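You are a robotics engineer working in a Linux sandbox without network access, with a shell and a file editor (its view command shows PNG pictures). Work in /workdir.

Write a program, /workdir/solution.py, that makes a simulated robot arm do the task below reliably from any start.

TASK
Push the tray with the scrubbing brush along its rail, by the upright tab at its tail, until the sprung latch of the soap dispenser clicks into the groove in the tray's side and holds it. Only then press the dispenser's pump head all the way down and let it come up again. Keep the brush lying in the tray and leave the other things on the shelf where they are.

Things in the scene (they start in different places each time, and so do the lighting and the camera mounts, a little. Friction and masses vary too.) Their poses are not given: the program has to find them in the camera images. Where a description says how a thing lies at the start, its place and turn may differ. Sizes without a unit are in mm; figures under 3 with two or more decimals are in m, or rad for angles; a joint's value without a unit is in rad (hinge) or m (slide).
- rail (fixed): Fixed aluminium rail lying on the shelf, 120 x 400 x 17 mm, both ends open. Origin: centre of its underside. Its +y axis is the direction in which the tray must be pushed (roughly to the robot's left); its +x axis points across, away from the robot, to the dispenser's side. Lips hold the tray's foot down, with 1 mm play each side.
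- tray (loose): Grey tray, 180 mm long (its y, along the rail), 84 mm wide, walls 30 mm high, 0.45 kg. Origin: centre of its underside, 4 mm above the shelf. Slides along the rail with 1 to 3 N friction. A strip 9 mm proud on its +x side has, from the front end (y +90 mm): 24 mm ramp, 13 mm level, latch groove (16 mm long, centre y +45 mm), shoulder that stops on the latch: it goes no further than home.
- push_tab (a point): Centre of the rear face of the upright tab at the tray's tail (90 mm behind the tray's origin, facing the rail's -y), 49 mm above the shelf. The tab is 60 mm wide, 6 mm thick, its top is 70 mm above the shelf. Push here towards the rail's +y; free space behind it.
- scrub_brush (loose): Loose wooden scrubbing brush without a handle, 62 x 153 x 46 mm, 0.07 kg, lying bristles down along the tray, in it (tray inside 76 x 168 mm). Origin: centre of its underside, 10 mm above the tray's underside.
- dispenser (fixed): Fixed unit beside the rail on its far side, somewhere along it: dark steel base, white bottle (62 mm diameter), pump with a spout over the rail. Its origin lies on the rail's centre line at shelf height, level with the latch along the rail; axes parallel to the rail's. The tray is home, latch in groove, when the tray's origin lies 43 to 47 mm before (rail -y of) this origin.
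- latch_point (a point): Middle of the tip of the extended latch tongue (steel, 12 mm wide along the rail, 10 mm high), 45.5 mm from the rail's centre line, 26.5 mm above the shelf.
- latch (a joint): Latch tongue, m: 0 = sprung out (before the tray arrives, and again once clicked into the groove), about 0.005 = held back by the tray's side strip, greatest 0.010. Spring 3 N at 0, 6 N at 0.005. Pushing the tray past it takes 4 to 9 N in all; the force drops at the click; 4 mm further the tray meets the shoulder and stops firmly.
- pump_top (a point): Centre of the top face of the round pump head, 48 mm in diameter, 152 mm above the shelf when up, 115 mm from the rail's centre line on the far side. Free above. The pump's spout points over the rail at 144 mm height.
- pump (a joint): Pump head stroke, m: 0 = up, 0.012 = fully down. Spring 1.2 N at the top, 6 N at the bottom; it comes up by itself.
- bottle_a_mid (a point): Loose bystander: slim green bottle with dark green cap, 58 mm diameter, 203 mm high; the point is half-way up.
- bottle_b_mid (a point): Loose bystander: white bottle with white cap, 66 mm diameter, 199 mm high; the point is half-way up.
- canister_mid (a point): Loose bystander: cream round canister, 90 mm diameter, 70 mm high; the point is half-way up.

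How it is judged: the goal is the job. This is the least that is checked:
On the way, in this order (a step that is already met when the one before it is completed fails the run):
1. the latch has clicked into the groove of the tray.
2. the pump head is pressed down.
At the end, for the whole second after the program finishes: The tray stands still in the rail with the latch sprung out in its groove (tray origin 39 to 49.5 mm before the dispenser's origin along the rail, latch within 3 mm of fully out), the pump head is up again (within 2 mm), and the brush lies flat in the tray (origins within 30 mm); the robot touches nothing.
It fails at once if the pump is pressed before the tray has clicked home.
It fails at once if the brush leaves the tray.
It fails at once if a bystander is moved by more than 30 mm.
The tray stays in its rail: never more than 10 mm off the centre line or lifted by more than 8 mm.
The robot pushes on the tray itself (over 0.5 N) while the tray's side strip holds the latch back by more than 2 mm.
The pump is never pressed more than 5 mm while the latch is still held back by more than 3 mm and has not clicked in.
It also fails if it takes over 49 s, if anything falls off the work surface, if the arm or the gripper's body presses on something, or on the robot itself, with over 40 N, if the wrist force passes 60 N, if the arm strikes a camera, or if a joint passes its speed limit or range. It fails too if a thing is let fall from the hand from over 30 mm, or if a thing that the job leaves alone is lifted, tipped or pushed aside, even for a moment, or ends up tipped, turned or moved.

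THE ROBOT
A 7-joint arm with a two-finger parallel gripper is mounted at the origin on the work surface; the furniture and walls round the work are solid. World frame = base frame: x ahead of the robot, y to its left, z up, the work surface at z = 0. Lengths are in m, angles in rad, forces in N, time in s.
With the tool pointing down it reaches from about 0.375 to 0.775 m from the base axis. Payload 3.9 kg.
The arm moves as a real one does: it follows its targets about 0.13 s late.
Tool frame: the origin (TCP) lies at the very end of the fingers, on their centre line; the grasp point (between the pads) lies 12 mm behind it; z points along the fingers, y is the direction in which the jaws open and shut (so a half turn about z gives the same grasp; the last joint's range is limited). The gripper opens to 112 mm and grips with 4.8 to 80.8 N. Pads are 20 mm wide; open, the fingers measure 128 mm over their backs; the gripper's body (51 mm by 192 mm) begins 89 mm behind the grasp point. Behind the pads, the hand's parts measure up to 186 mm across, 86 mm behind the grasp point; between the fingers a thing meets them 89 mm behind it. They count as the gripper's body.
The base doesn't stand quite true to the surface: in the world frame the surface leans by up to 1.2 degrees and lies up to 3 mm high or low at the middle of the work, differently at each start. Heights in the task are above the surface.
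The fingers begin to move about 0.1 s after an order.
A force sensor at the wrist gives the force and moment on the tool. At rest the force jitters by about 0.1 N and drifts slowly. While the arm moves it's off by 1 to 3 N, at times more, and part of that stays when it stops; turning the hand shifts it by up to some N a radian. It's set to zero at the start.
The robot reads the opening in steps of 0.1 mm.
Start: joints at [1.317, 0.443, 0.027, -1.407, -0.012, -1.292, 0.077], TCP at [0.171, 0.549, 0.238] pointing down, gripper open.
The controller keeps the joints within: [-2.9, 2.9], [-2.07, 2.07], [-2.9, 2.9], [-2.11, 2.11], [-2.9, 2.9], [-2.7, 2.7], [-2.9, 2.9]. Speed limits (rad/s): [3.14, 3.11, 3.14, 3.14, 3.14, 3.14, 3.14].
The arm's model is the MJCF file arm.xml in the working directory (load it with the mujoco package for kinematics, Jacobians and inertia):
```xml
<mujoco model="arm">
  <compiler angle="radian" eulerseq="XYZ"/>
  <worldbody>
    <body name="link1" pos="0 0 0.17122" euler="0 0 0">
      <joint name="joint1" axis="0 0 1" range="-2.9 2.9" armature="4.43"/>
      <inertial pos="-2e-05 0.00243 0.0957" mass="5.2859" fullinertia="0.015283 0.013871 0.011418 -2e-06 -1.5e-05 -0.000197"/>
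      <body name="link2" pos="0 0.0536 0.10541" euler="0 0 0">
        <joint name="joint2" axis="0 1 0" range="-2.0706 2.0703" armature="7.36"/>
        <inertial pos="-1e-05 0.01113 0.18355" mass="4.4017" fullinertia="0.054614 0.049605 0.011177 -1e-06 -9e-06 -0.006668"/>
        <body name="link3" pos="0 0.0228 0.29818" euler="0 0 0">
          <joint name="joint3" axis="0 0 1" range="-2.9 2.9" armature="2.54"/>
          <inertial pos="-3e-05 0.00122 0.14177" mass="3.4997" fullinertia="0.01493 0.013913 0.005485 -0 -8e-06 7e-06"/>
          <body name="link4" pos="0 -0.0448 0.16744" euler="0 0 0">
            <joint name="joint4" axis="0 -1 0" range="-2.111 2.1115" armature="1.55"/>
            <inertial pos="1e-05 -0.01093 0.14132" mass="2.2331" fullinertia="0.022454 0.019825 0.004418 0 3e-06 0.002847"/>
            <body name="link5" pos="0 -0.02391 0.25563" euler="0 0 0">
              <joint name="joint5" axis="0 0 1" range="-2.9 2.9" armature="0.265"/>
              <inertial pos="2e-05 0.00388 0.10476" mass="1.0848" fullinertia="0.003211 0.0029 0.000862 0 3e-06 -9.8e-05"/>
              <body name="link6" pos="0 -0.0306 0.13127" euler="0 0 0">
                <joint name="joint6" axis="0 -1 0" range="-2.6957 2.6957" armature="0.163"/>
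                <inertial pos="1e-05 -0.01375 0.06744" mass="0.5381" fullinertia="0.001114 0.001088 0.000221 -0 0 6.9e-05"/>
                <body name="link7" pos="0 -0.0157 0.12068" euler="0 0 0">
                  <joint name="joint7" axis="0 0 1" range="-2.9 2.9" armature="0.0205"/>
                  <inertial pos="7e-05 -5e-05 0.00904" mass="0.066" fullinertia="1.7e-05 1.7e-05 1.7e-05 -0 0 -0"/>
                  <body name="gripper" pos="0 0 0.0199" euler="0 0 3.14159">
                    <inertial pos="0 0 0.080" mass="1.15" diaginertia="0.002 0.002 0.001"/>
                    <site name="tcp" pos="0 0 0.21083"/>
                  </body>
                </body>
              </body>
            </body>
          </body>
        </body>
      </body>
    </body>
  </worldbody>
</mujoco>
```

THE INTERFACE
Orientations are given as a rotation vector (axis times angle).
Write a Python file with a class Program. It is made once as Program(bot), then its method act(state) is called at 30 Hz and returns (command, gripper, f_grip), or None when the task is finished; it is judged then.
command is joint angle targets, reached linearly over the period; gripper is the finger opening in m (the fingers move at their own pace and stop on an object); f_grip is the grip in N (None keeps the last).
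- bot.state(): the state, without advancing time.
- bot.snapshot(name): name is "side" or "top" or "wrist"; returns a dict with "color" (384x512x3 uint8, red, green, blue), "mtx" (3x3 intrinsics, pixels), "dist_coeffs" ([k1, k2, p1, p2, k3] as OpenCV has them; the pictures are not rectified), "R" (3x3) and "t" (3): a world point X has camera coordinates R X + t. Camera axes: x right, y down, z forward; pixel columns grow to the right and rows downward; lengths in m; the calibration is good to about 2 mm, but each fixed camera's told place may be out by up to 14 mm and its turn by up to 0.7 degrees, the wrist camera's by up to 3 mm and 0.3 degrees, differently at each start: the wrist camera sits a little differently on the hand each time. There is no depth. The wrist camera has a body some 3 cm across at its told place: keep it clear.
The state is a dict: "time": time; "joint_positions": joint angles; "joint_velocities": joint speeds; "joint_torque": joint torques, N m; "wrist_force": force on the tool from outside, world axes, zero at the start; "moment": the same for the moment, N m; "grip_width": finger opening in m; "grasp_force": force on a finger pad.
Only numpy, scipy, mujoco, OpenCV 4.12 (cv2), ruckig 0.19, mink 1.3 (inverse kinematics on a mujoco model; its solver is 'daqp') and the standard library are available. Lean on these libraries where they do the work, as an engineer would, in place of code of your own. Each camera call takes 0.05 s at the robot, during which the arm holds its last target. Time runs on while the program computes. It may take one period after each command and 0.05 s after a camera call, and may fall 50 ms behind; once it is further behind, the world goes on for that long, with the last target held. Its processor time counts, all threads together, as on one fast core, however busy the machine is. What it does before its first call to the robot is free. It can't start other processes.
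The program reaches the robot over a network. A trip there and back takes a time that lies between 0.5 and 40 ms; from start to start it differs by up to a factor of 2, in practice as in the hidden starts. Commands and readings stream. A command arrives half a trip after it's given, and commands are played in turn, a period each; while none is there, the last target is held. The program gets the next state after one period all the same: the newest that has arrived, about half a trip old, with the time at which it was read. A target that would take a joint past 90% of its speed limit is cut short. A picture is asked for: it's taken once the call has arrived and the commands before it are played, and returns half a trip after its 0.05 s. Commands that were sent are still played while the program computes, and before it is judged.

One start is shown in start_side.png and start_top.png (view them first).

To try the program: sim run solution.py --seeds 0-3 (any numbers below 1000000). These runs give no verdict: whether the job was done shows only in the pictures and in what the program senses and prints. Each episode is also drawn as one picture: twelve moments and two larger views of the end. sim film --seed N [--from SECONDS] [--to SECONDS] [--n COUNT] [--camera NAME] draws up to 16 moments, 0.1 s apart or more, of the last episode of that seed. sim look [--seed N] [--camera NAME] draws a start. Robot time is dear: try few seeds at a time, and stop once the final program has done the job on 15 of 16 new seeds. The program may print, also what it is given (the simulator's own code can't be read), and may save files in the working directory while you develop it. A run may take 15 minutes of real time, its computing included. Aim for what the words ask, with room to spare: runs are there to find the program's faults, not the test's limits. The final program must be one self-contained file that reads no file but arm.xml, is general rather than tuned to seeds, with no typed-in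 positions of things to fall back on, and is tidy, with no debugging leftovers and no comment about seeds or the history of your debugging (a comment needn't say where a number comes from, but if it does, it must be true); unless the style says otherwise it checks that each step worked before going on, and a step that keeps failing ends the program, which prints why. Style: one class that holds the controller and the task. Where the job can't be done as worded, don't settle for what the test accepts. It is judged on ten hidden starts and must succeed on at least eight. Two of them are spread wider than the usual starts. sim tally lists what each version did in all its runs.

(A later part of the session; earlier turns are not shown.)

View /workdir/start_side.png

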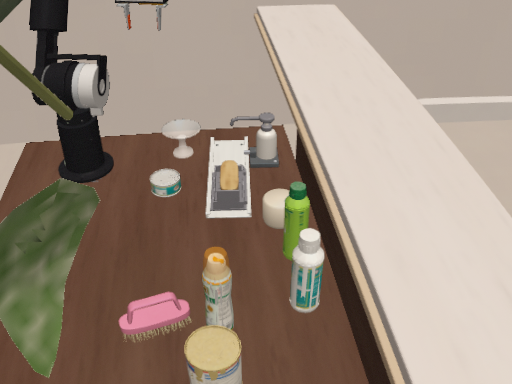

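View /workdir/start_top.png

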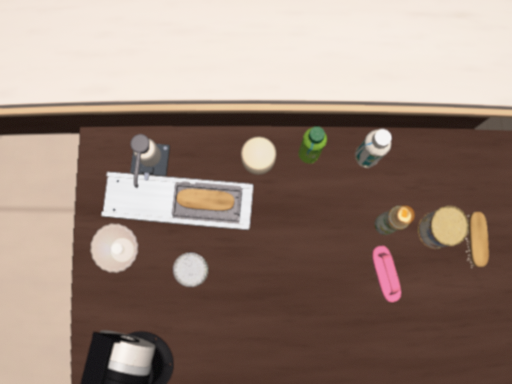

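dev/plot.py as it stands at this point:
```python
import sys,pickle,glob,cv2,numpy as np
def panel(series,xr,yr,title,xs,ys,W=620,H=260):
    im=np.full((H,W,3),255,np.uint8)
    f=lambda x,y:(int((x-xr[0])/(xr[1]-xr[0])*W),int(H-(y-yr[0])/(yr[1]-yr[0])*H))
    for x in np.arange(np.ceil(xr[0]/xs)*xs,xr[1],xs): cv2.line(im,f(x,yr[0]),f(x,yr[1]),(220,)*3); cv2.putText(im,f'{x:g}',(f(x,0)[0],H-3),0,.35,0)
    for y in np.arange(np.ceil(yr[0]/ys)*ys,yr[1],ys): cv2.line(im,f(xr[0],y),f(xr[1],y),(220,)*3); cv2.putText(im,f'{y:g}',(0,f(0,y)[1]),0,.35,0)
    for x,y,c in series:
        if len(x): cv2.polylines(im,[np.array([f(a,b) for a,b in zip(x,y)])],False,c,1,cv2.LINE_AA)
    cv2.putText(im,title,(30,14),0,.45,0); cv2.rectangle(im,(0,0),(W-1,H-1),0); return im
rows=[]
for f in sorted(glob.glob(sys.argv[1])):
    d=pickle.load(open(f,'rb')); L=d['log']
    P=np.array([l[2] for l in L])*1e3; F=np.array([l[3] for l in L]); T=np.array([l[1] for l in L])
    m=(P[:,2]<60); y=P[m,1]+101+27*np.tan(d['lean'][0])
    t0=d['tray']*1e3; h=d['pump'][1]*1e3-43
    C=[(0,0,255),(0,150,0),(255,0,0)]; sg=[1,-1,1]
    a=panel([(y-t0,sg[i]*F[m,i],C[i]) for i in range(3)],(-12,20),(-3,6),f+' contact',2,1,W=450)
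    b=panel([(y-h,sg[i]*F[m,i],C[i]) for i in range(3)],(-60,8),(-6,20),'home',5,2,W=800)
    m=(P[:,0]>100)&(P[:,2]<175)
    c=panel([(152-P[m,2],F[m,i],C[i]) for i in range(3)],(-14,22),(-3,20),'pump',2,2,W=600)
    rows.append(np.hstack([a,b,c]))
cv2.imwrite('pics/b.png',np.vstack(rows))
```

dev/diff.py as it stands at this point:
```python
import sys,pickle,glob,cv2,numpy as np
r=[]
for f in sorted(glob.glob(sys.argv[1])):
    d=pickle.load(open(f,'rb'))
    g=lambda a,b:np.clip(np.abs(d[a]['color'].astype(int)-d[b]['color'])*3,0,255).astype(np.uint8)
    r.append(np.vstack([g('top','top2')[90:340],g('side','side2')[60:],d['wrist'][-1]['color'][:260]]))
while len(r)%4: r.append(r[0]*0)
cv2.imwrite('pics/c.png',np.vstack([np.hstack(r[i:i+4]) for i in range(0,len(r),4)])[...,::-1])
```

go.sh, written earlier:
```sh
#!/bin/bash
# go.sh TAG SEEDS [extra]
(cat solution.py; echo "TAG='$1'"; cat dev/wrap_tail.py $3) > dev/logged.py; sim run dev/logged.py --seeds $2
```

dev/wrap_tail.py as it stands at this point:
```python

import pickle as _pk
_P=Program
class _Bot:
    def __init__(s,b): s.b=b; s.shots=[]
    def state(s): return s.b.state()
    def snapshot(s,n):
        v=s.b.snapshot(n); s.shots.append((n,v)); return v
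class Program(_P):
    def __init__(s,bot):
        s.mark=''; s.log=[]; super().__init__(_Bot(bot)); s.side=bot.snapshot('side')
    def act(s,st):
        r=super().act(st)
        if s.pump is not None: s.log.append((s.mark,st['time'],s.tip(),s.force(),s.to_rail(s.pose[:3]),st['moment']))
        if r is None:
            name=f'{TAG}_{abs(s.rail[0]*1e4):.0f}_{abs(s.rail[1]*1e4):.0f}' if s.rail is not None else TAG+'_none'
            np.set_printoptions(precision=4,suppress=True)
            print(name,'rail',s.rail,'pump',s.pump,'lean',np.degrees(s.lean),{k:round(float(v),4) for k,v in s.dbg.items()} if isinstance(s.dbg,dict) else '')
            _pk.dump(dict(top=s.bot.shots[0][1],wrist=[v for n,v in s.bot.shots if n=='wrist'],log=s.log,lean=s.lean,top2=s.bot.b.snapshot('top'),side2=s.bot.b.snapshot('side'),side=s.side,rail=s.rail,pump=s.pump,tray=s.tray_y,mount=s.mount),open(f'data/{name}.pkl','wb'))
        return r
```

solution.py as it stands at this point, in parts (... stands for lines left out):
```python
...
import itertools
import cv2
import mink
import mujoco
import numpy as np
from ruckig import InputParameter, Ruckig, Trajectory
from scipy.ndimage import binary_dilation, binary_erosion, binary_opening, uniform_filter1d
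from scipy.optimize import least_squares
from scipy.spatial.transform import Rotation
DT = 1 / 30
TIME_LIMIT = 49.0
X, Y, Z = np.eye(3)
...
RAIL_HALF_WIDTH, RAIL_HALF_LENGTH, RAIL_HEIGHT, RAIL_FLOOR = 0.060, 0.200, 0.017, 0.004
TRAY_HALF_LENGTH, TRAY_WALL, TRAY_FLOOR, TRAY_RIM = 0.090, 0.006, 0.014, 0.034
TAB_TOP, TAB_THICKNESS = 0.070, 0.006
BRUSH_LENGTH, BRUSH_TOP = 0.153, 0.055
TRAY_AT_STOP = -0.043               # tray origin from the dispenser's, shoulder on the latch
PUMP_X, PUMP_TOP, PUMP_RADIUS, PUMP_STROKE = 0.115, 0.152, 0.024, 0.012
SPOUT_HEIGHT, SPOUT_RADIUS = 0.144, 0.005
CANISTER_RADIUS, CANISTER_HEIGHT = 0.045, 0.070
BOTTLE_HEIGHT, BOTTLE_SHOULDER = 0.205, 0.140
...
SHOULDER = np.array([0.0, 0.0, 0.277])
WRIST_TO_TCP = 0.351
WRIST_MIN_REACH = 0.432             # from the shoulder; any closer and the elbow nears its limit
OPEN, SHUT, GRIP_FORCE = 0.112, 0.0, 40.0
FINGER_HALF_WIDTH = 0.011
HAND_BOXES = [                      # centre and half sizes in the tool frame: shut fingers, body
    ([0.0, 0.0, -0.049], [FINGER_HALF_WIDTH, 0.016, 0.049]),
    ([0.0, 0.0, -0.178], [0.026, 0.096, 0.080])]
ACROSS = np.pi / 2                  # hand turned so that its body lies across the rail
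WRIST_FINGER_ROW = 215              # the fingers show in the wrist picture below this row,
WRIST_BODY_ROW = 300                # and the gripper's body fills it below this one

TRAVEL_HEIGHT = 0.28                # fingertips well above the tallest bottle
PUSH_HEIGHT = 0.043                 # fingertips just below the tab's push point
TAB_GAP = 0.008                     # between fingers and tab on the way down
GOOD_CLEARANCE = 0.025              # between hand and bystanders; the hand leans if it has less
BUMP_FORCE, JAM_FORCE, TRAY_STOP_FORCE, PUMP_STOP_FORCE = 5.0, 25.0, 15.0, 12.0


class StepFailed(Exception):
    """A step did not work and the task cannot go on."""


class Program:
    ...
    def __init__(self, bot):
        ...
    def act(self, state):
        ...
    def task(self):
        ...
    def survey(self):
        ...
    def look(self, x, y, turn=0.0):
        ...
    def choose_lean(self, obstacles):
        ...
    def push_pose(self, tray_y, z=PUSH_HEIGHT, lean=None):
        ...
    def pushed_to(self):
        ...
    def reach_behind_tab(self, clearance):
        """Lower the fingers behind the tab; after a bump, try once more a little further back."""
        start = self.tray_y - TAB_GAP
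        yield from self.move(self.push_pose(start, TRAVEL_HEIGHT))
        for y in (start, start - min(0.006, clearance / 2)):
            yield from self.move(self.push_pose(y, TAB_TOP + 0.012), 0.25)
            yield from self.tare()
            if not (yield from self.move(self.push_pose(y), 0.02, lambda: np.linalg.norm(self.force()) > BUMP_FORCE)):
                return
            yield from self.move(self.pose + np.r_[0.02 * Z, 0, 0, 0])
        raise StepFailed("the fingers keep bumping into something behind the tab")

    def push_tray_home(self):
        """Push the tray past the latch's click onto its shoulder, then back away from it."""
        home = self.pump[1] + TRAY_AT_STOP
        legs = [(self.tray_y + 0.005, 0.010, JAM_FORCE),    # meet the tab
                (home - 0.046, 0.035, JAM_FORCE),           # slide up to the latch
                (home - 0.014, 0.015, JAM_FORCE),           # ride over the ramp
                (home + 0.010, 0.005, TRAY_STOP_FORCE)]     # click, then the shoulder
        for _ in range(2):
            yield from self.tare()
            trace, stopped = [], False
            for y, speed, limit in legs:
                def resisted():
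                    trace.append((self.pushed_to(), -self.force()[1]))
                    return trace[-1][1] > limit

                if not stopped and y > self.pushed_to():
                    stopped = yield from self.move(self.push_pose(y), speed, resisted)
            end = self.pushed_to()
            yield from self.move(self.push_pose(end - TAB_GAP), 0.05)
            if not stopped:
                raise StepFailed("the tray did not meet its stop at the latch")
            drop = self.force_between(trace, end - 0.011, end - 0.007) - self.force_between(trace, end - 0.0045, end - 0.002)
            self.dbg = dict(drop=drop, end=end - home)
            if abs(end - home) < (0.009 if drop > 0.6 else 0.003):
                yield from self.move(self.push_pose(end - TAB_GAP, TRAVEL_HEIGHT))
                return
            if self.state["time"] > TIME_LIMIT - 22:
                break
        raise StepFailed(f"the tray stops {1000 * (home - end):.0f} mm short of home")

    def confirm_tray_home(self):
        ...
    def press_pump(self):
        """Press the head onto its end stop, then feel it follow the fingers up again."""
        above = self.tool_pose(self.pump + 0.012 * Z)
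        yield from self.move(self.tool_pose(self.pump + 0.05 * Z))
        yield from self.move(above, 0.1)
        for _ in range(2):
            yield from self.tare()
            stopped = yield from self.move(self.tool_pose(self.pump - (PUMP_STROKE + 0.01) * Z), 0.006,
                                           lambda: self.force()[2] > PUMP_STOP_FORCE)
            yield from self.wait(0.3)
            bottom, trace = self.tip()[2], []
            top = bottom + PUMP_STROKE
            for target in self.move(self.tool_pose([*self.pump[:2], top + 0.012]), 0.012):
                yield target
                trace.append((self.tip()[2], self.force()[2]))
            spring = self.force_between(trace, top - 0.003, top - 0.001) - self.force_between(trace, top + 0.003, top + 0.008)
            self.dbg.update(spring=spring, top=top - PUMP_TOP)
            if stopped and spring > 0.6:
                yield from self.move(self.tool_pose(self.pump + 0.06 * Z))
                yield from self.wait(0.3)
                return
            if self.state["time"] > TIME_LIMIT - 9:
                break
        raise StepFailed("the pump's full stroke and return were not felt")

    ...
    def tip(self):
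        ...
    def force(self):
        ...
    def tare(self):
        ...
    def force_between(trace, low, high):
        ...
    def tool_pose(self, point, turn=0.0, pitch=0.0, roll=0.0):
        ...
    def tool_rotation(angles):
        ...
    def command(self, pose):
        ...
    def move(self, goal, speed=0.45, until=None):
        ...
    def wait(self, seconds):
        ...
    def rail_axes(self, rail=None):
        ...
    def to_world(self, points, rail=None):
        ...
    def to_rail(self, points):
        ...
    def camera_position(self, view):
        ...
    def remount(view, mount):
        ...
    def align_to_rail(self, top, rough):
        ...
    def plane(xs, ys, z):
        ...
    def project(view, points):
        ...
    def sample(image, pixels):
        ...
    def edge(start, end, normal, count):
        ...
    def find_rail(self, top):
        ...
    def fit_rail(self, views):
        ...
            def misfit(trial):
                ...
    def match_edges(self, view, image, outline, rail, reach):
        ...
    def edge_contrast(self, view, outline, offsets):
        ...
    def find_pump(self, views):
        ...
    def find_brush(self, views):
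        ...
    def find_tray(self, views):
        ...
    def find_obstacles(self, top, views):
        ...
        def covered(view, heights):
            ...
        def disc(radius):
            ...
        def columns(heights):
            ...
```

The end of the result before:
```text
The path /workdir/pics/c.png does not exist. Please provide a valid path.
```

```bash
cd /workdir; cp solution.py dev/solution_dbg.py; python - <<'E'
import re
s=open('solution.py').read()
s=''.join(l for l in s.splitlines(True) if 'self.dbg' not in l)
s=s.replace('''            drop = self.force_between(trace, end - 0.011, end - 0.007) - self.force_between(trace, end - 0.0045, end - 0.002)
            if abs(end - home) < (0.009 if drop > 0.6 else 0.003):
''','''            # The stop is the shoulder if it is just where the camera puts it, or near
            # there and preceded by the click's drop in force.
            clicked = (self.force_between(trace, end - 0.011, end - 0.007)
                       - self.force_between(trace, end - 0.0045, end - 0.002)) > FELT_FORCE
            if abs(end - home) < (0.009 if clicked else 0.003):
''')
s=s.replace('''            spring = self.force_between(trace, top - 0.003, top - 0.001) - self.force_between(trace, top + 0.003, top + 0.008)
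            if stopped and spring > 0.6:
''','''            # The spring must still be felt almost a whole stroke above the end stop.
            followed = (self.force_between(trace, top - 0.003, top - 0.001)
                        - self.force_between(trace, top + 0.003, top + 0.008)) > FELT_FORCE
            if stopped and followed:
''')
s=s.replace("BUMP_FORCE, JAM_FORCE,","FELT_FORCE = 0.6                    # least change of force that counts as felt\nBUMP_FORCE, JAM_FORCE,")
s=s.replace('''            if not (yield from self.move(self.push_pose(y), 0.02, lambda: np.linalg.norm(self.force()) > BUMP_FORCE)):
''','''            bumped = yield from self.move(self.push_pose(y), 0.02, lambda: np.linalg.norm(self.force()) > BUMP_FORCE)
            if not bumped:
''')
open('solution.py','w').write(s)
s=open('dev/wrap_tail.py').read()
s=s.replace("{k:round(float(v),4) for k,v in s.dbg.items()} if isinstance(s.dbg,dict) else ''","'\\n ',s.notes")
s=s.replace("s.mark='';","s.mark=''; s.notes=[];")
s=s.replace("    def act(s,st):","""    def force_between(s,t,a,b):
        v=super().force_between(t,a,b); s.notes.append(('F',round(float(v),2))); return v
    def choose_lean(s,o):
        r=super().choose_lean(o); s.notes.append(('clear',round(float(r[1])*1e3,1))); return r
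    def find_tray(s,v):
        y=super().find_tray(v); s.notes.append(('tray-home',round(float(y-s.pump[1]+.043)*1e3,1))); return y
    def act(s,st):""")
open('dev/wrap_tail.py','w').write(s)
E
grep -n "dbg\|mark" solution.py; dev/go.sh r2 111
```

```text
seed 111: ran (37.13 s, 0.59 s of it while the program computed)
  peaks (forces smoothed over 0.04 s; joint_speed as a share of its limit): {'wrist_N': 17.06, 'joint_speed': 0.59}
  printed:
    Done: the tray is latched and the pump was pressed.
    r2_4823_1968 rail [ 0.4823 -0.1968  0.0013  0.0488 -0.0049] pump [0.115 0.029 0.152] lean [  0. -15.] 
      [('tray-home', -89.0), ('clear', 18.9), ('F', 3.96), ('F', 1.28), ('tray-home', 0.0), ('F', 1.5), ('F', -0.15)]
seed 111 drawn, picture: /workdir/pics/film_23_111.png
1 run
```

```bash
cd /workdir; for s in 124 147 123; do dev/go.sh r2 $s; done; python dev/plot.py 'data/r2_*'; python dev/diff.py 'data/r2_*'; sim film --seed 124 --from 9 --to 15 --n 6 --camera side
```

View /workdir/pics/b.png

View /workdir/pics/c.png

```text
seed 124: ran (38.55 s, 0.65 s of it while the program computed)
  peaks (forces smoothed over 0.04 s; joint_speed as a share of its limit): {'wrist_N': 16.84, 'joint_speed': 0.51}
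  printed:
    Done: the tray is latched and the pump was pressed.
    r2_4830_1445 rail [ 0.483  -0.1445 -0.0004  0.0773  0.0047] pump [0.115 0.094 0.152] lean [12.  5.] 
      [('tray-home', -149.0), ('clear', 19.9), ('F', 4.53), ('F', 1.75), ('tray-home', 1.5), ('F', 1.81), ('F', 0.02)]
seed 124 drawn, picture: /workdir/pics/film_24_124.png
1 run
seed 147: ran (35.63 s, 0.65 s of it while the program computed)
  peaks (forces smoothed over 0.04 s; joint_speed as a share of its limit): {'wrist_N': 19.41, 'joint_speed': 0.54}
  printed:
    Done: the tray is latched and the pump was pressed.
    r2_4271_164 rail [ 0.4271 -0.0164 -0.0029  0.0181  0.0042] pump [0.113 0.042 0.152] lean [0. 0.] 
      [('tray-home', -106.5), ('clear', 42.0), ('F', 3.07), ('F', 1.31), ('tray-home', 1.0), ('F', 2.03), ('F', -0.09)]
seed 147 drawn, picture: /workdir/pics/film_25_147.png
1 run
seed 123: ran (37.34 s, 0.7 s of it while the program computed)
  peaks (forces smoothed over 0.04 s; joint_speed as a share of its limit): {'wrist_N': 18.3, 'joint_speed': 0.53}
  printed:
    Done: the tray is latched and the pump was pressed.
    r2_4732_477 rail [ 0.4732 -0.0477  0.0066 -0.0915  0.0067] pump [0.115 0.083 0.152] lean [0. 0.] 
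      [('tray-home', -119.5), ('clear', 73.8), ('F', 5.05), ('F', 2.34), ('tray-home', 2.0), ('F', 1.55), ('F', 0.02)]
seed 123 drawn, picture: /workdir/pics/film_26_123.png
1 run
picture: /workdir/pics/part_0_124.png
```

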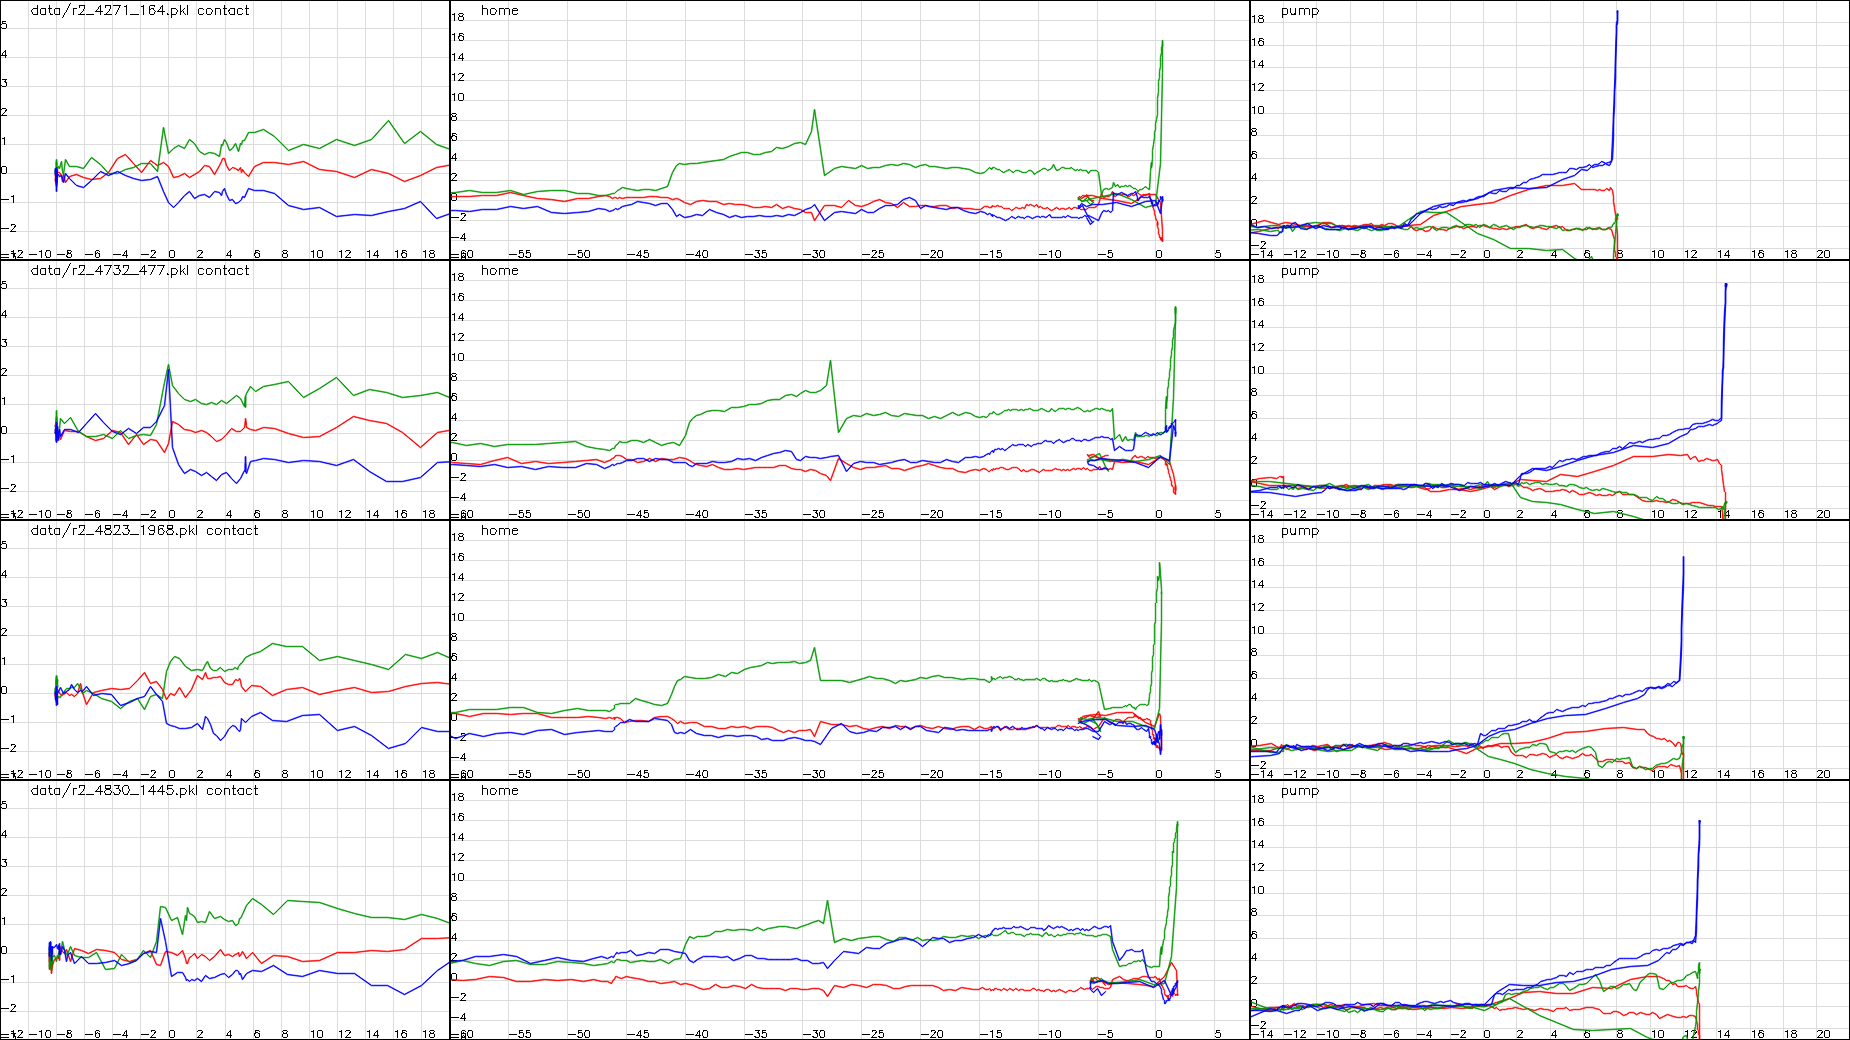

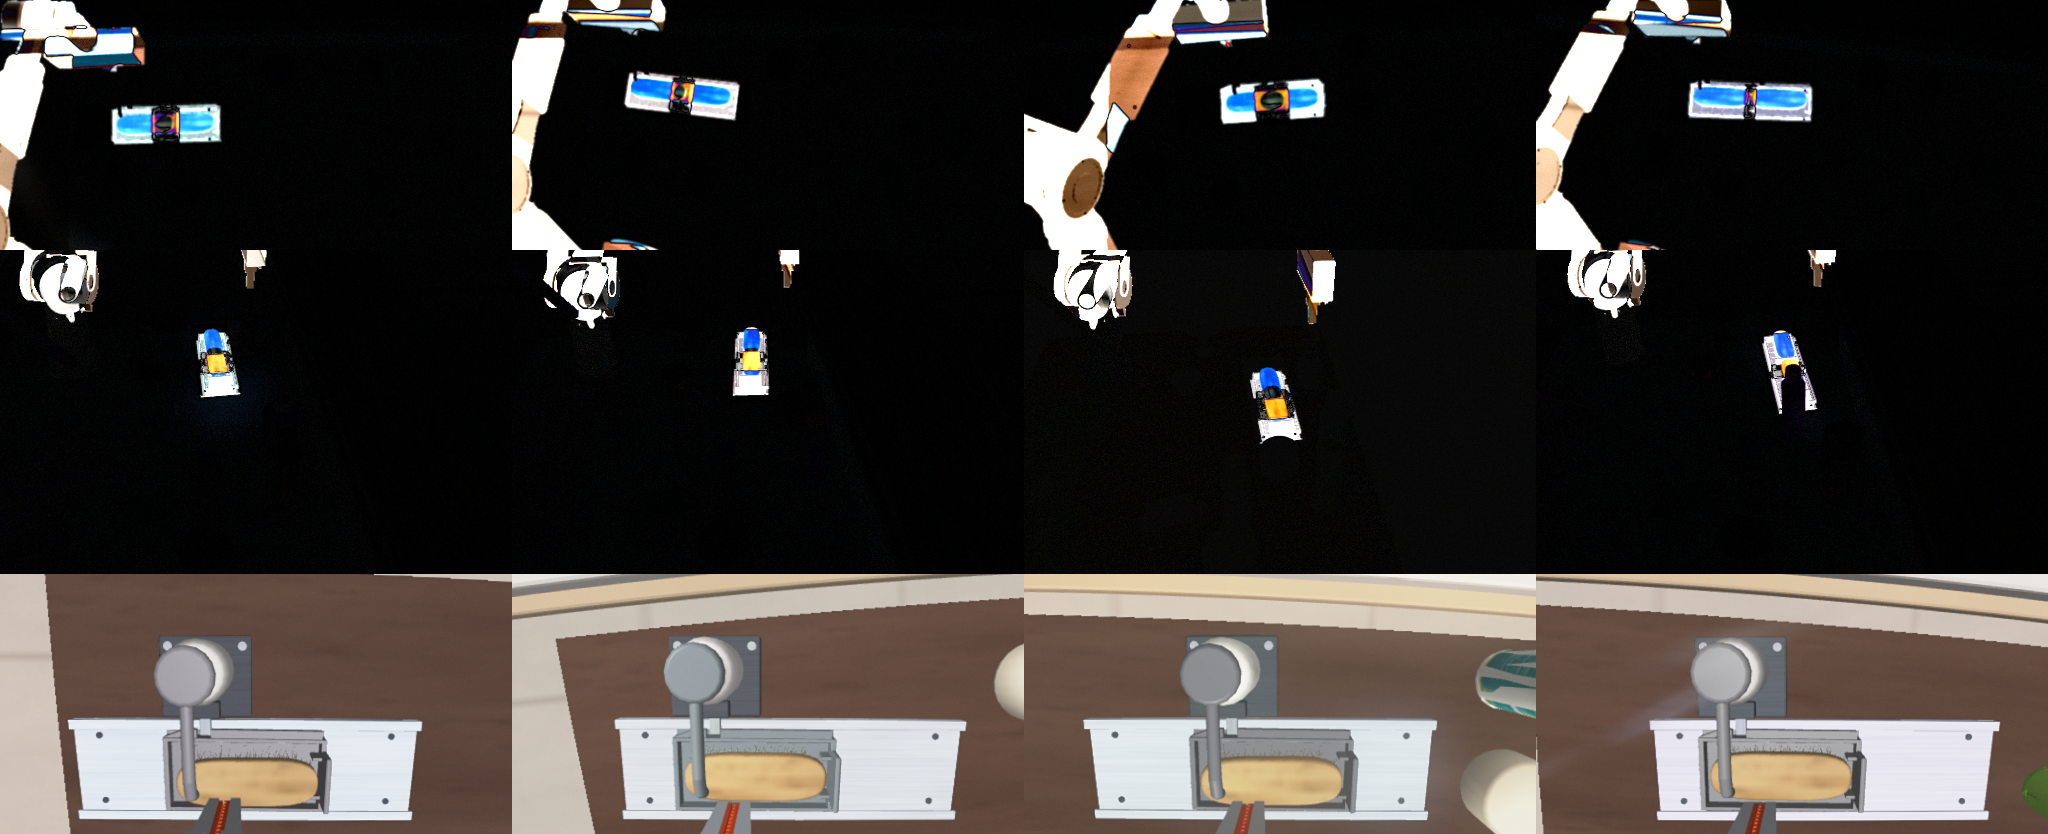

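View /workdir/pics/part_0_124.png

```bash
cd /workdir; cat > dev/counter.py <<'E'
import sys,pickle,glob;sys.path.insert(0,'.')
from solution import *
class B:
    def state(s): return {'joint_positions':[1.317, 0.443, 0.027, -1.407, -0.012, -1.292, 0.077]}
ims=[]
for f in ['data/r2_4830_1445.pkl','data/r2_4823_1968.pkl']:
    d=pickle.load(open(f,'rb'));p=Program(B());rough=p.find_rail(d['top']);p.rail=d['rail']
    V=[p.align_to_rail(d['top'],rough),p.remount(d['wrist'][2],d['mount']),d['side']]
    zs=np.arange(0.35,0.0,-0.001);xs=np.arange(0.55,0.8,0.001)
    X_,Z_=np.meshgrid(xs,zs);P=np.stack([X_,0*X_-0.33,Z_],-1)
    S=[np.nan_to_num(p.sample(v['color'].astype(np.float32),p.project(v,P))) for v in V]
    S.append(np.dstack([s[...,2] for s in S]))
    im=np.hstack([cv2.resize(s.astype(np.uint8),None,fx=2,fy=2) for s in S])
    for k in range(4):
      for z in (0.1,.15,.2,.25,.3):
        for x in (.6,.65,.7,.75): cv2.circle(im,(int(k*500+(x-.55)*2000),int((.35-z)*2000)),2,(255,0,0),-1)
    ims.append(im)
cv2.imwrite('pics/a.png',np.vstack(ims)[...,::-1])
E
python dev/counter.py
```

View /workdir/pics/a.png

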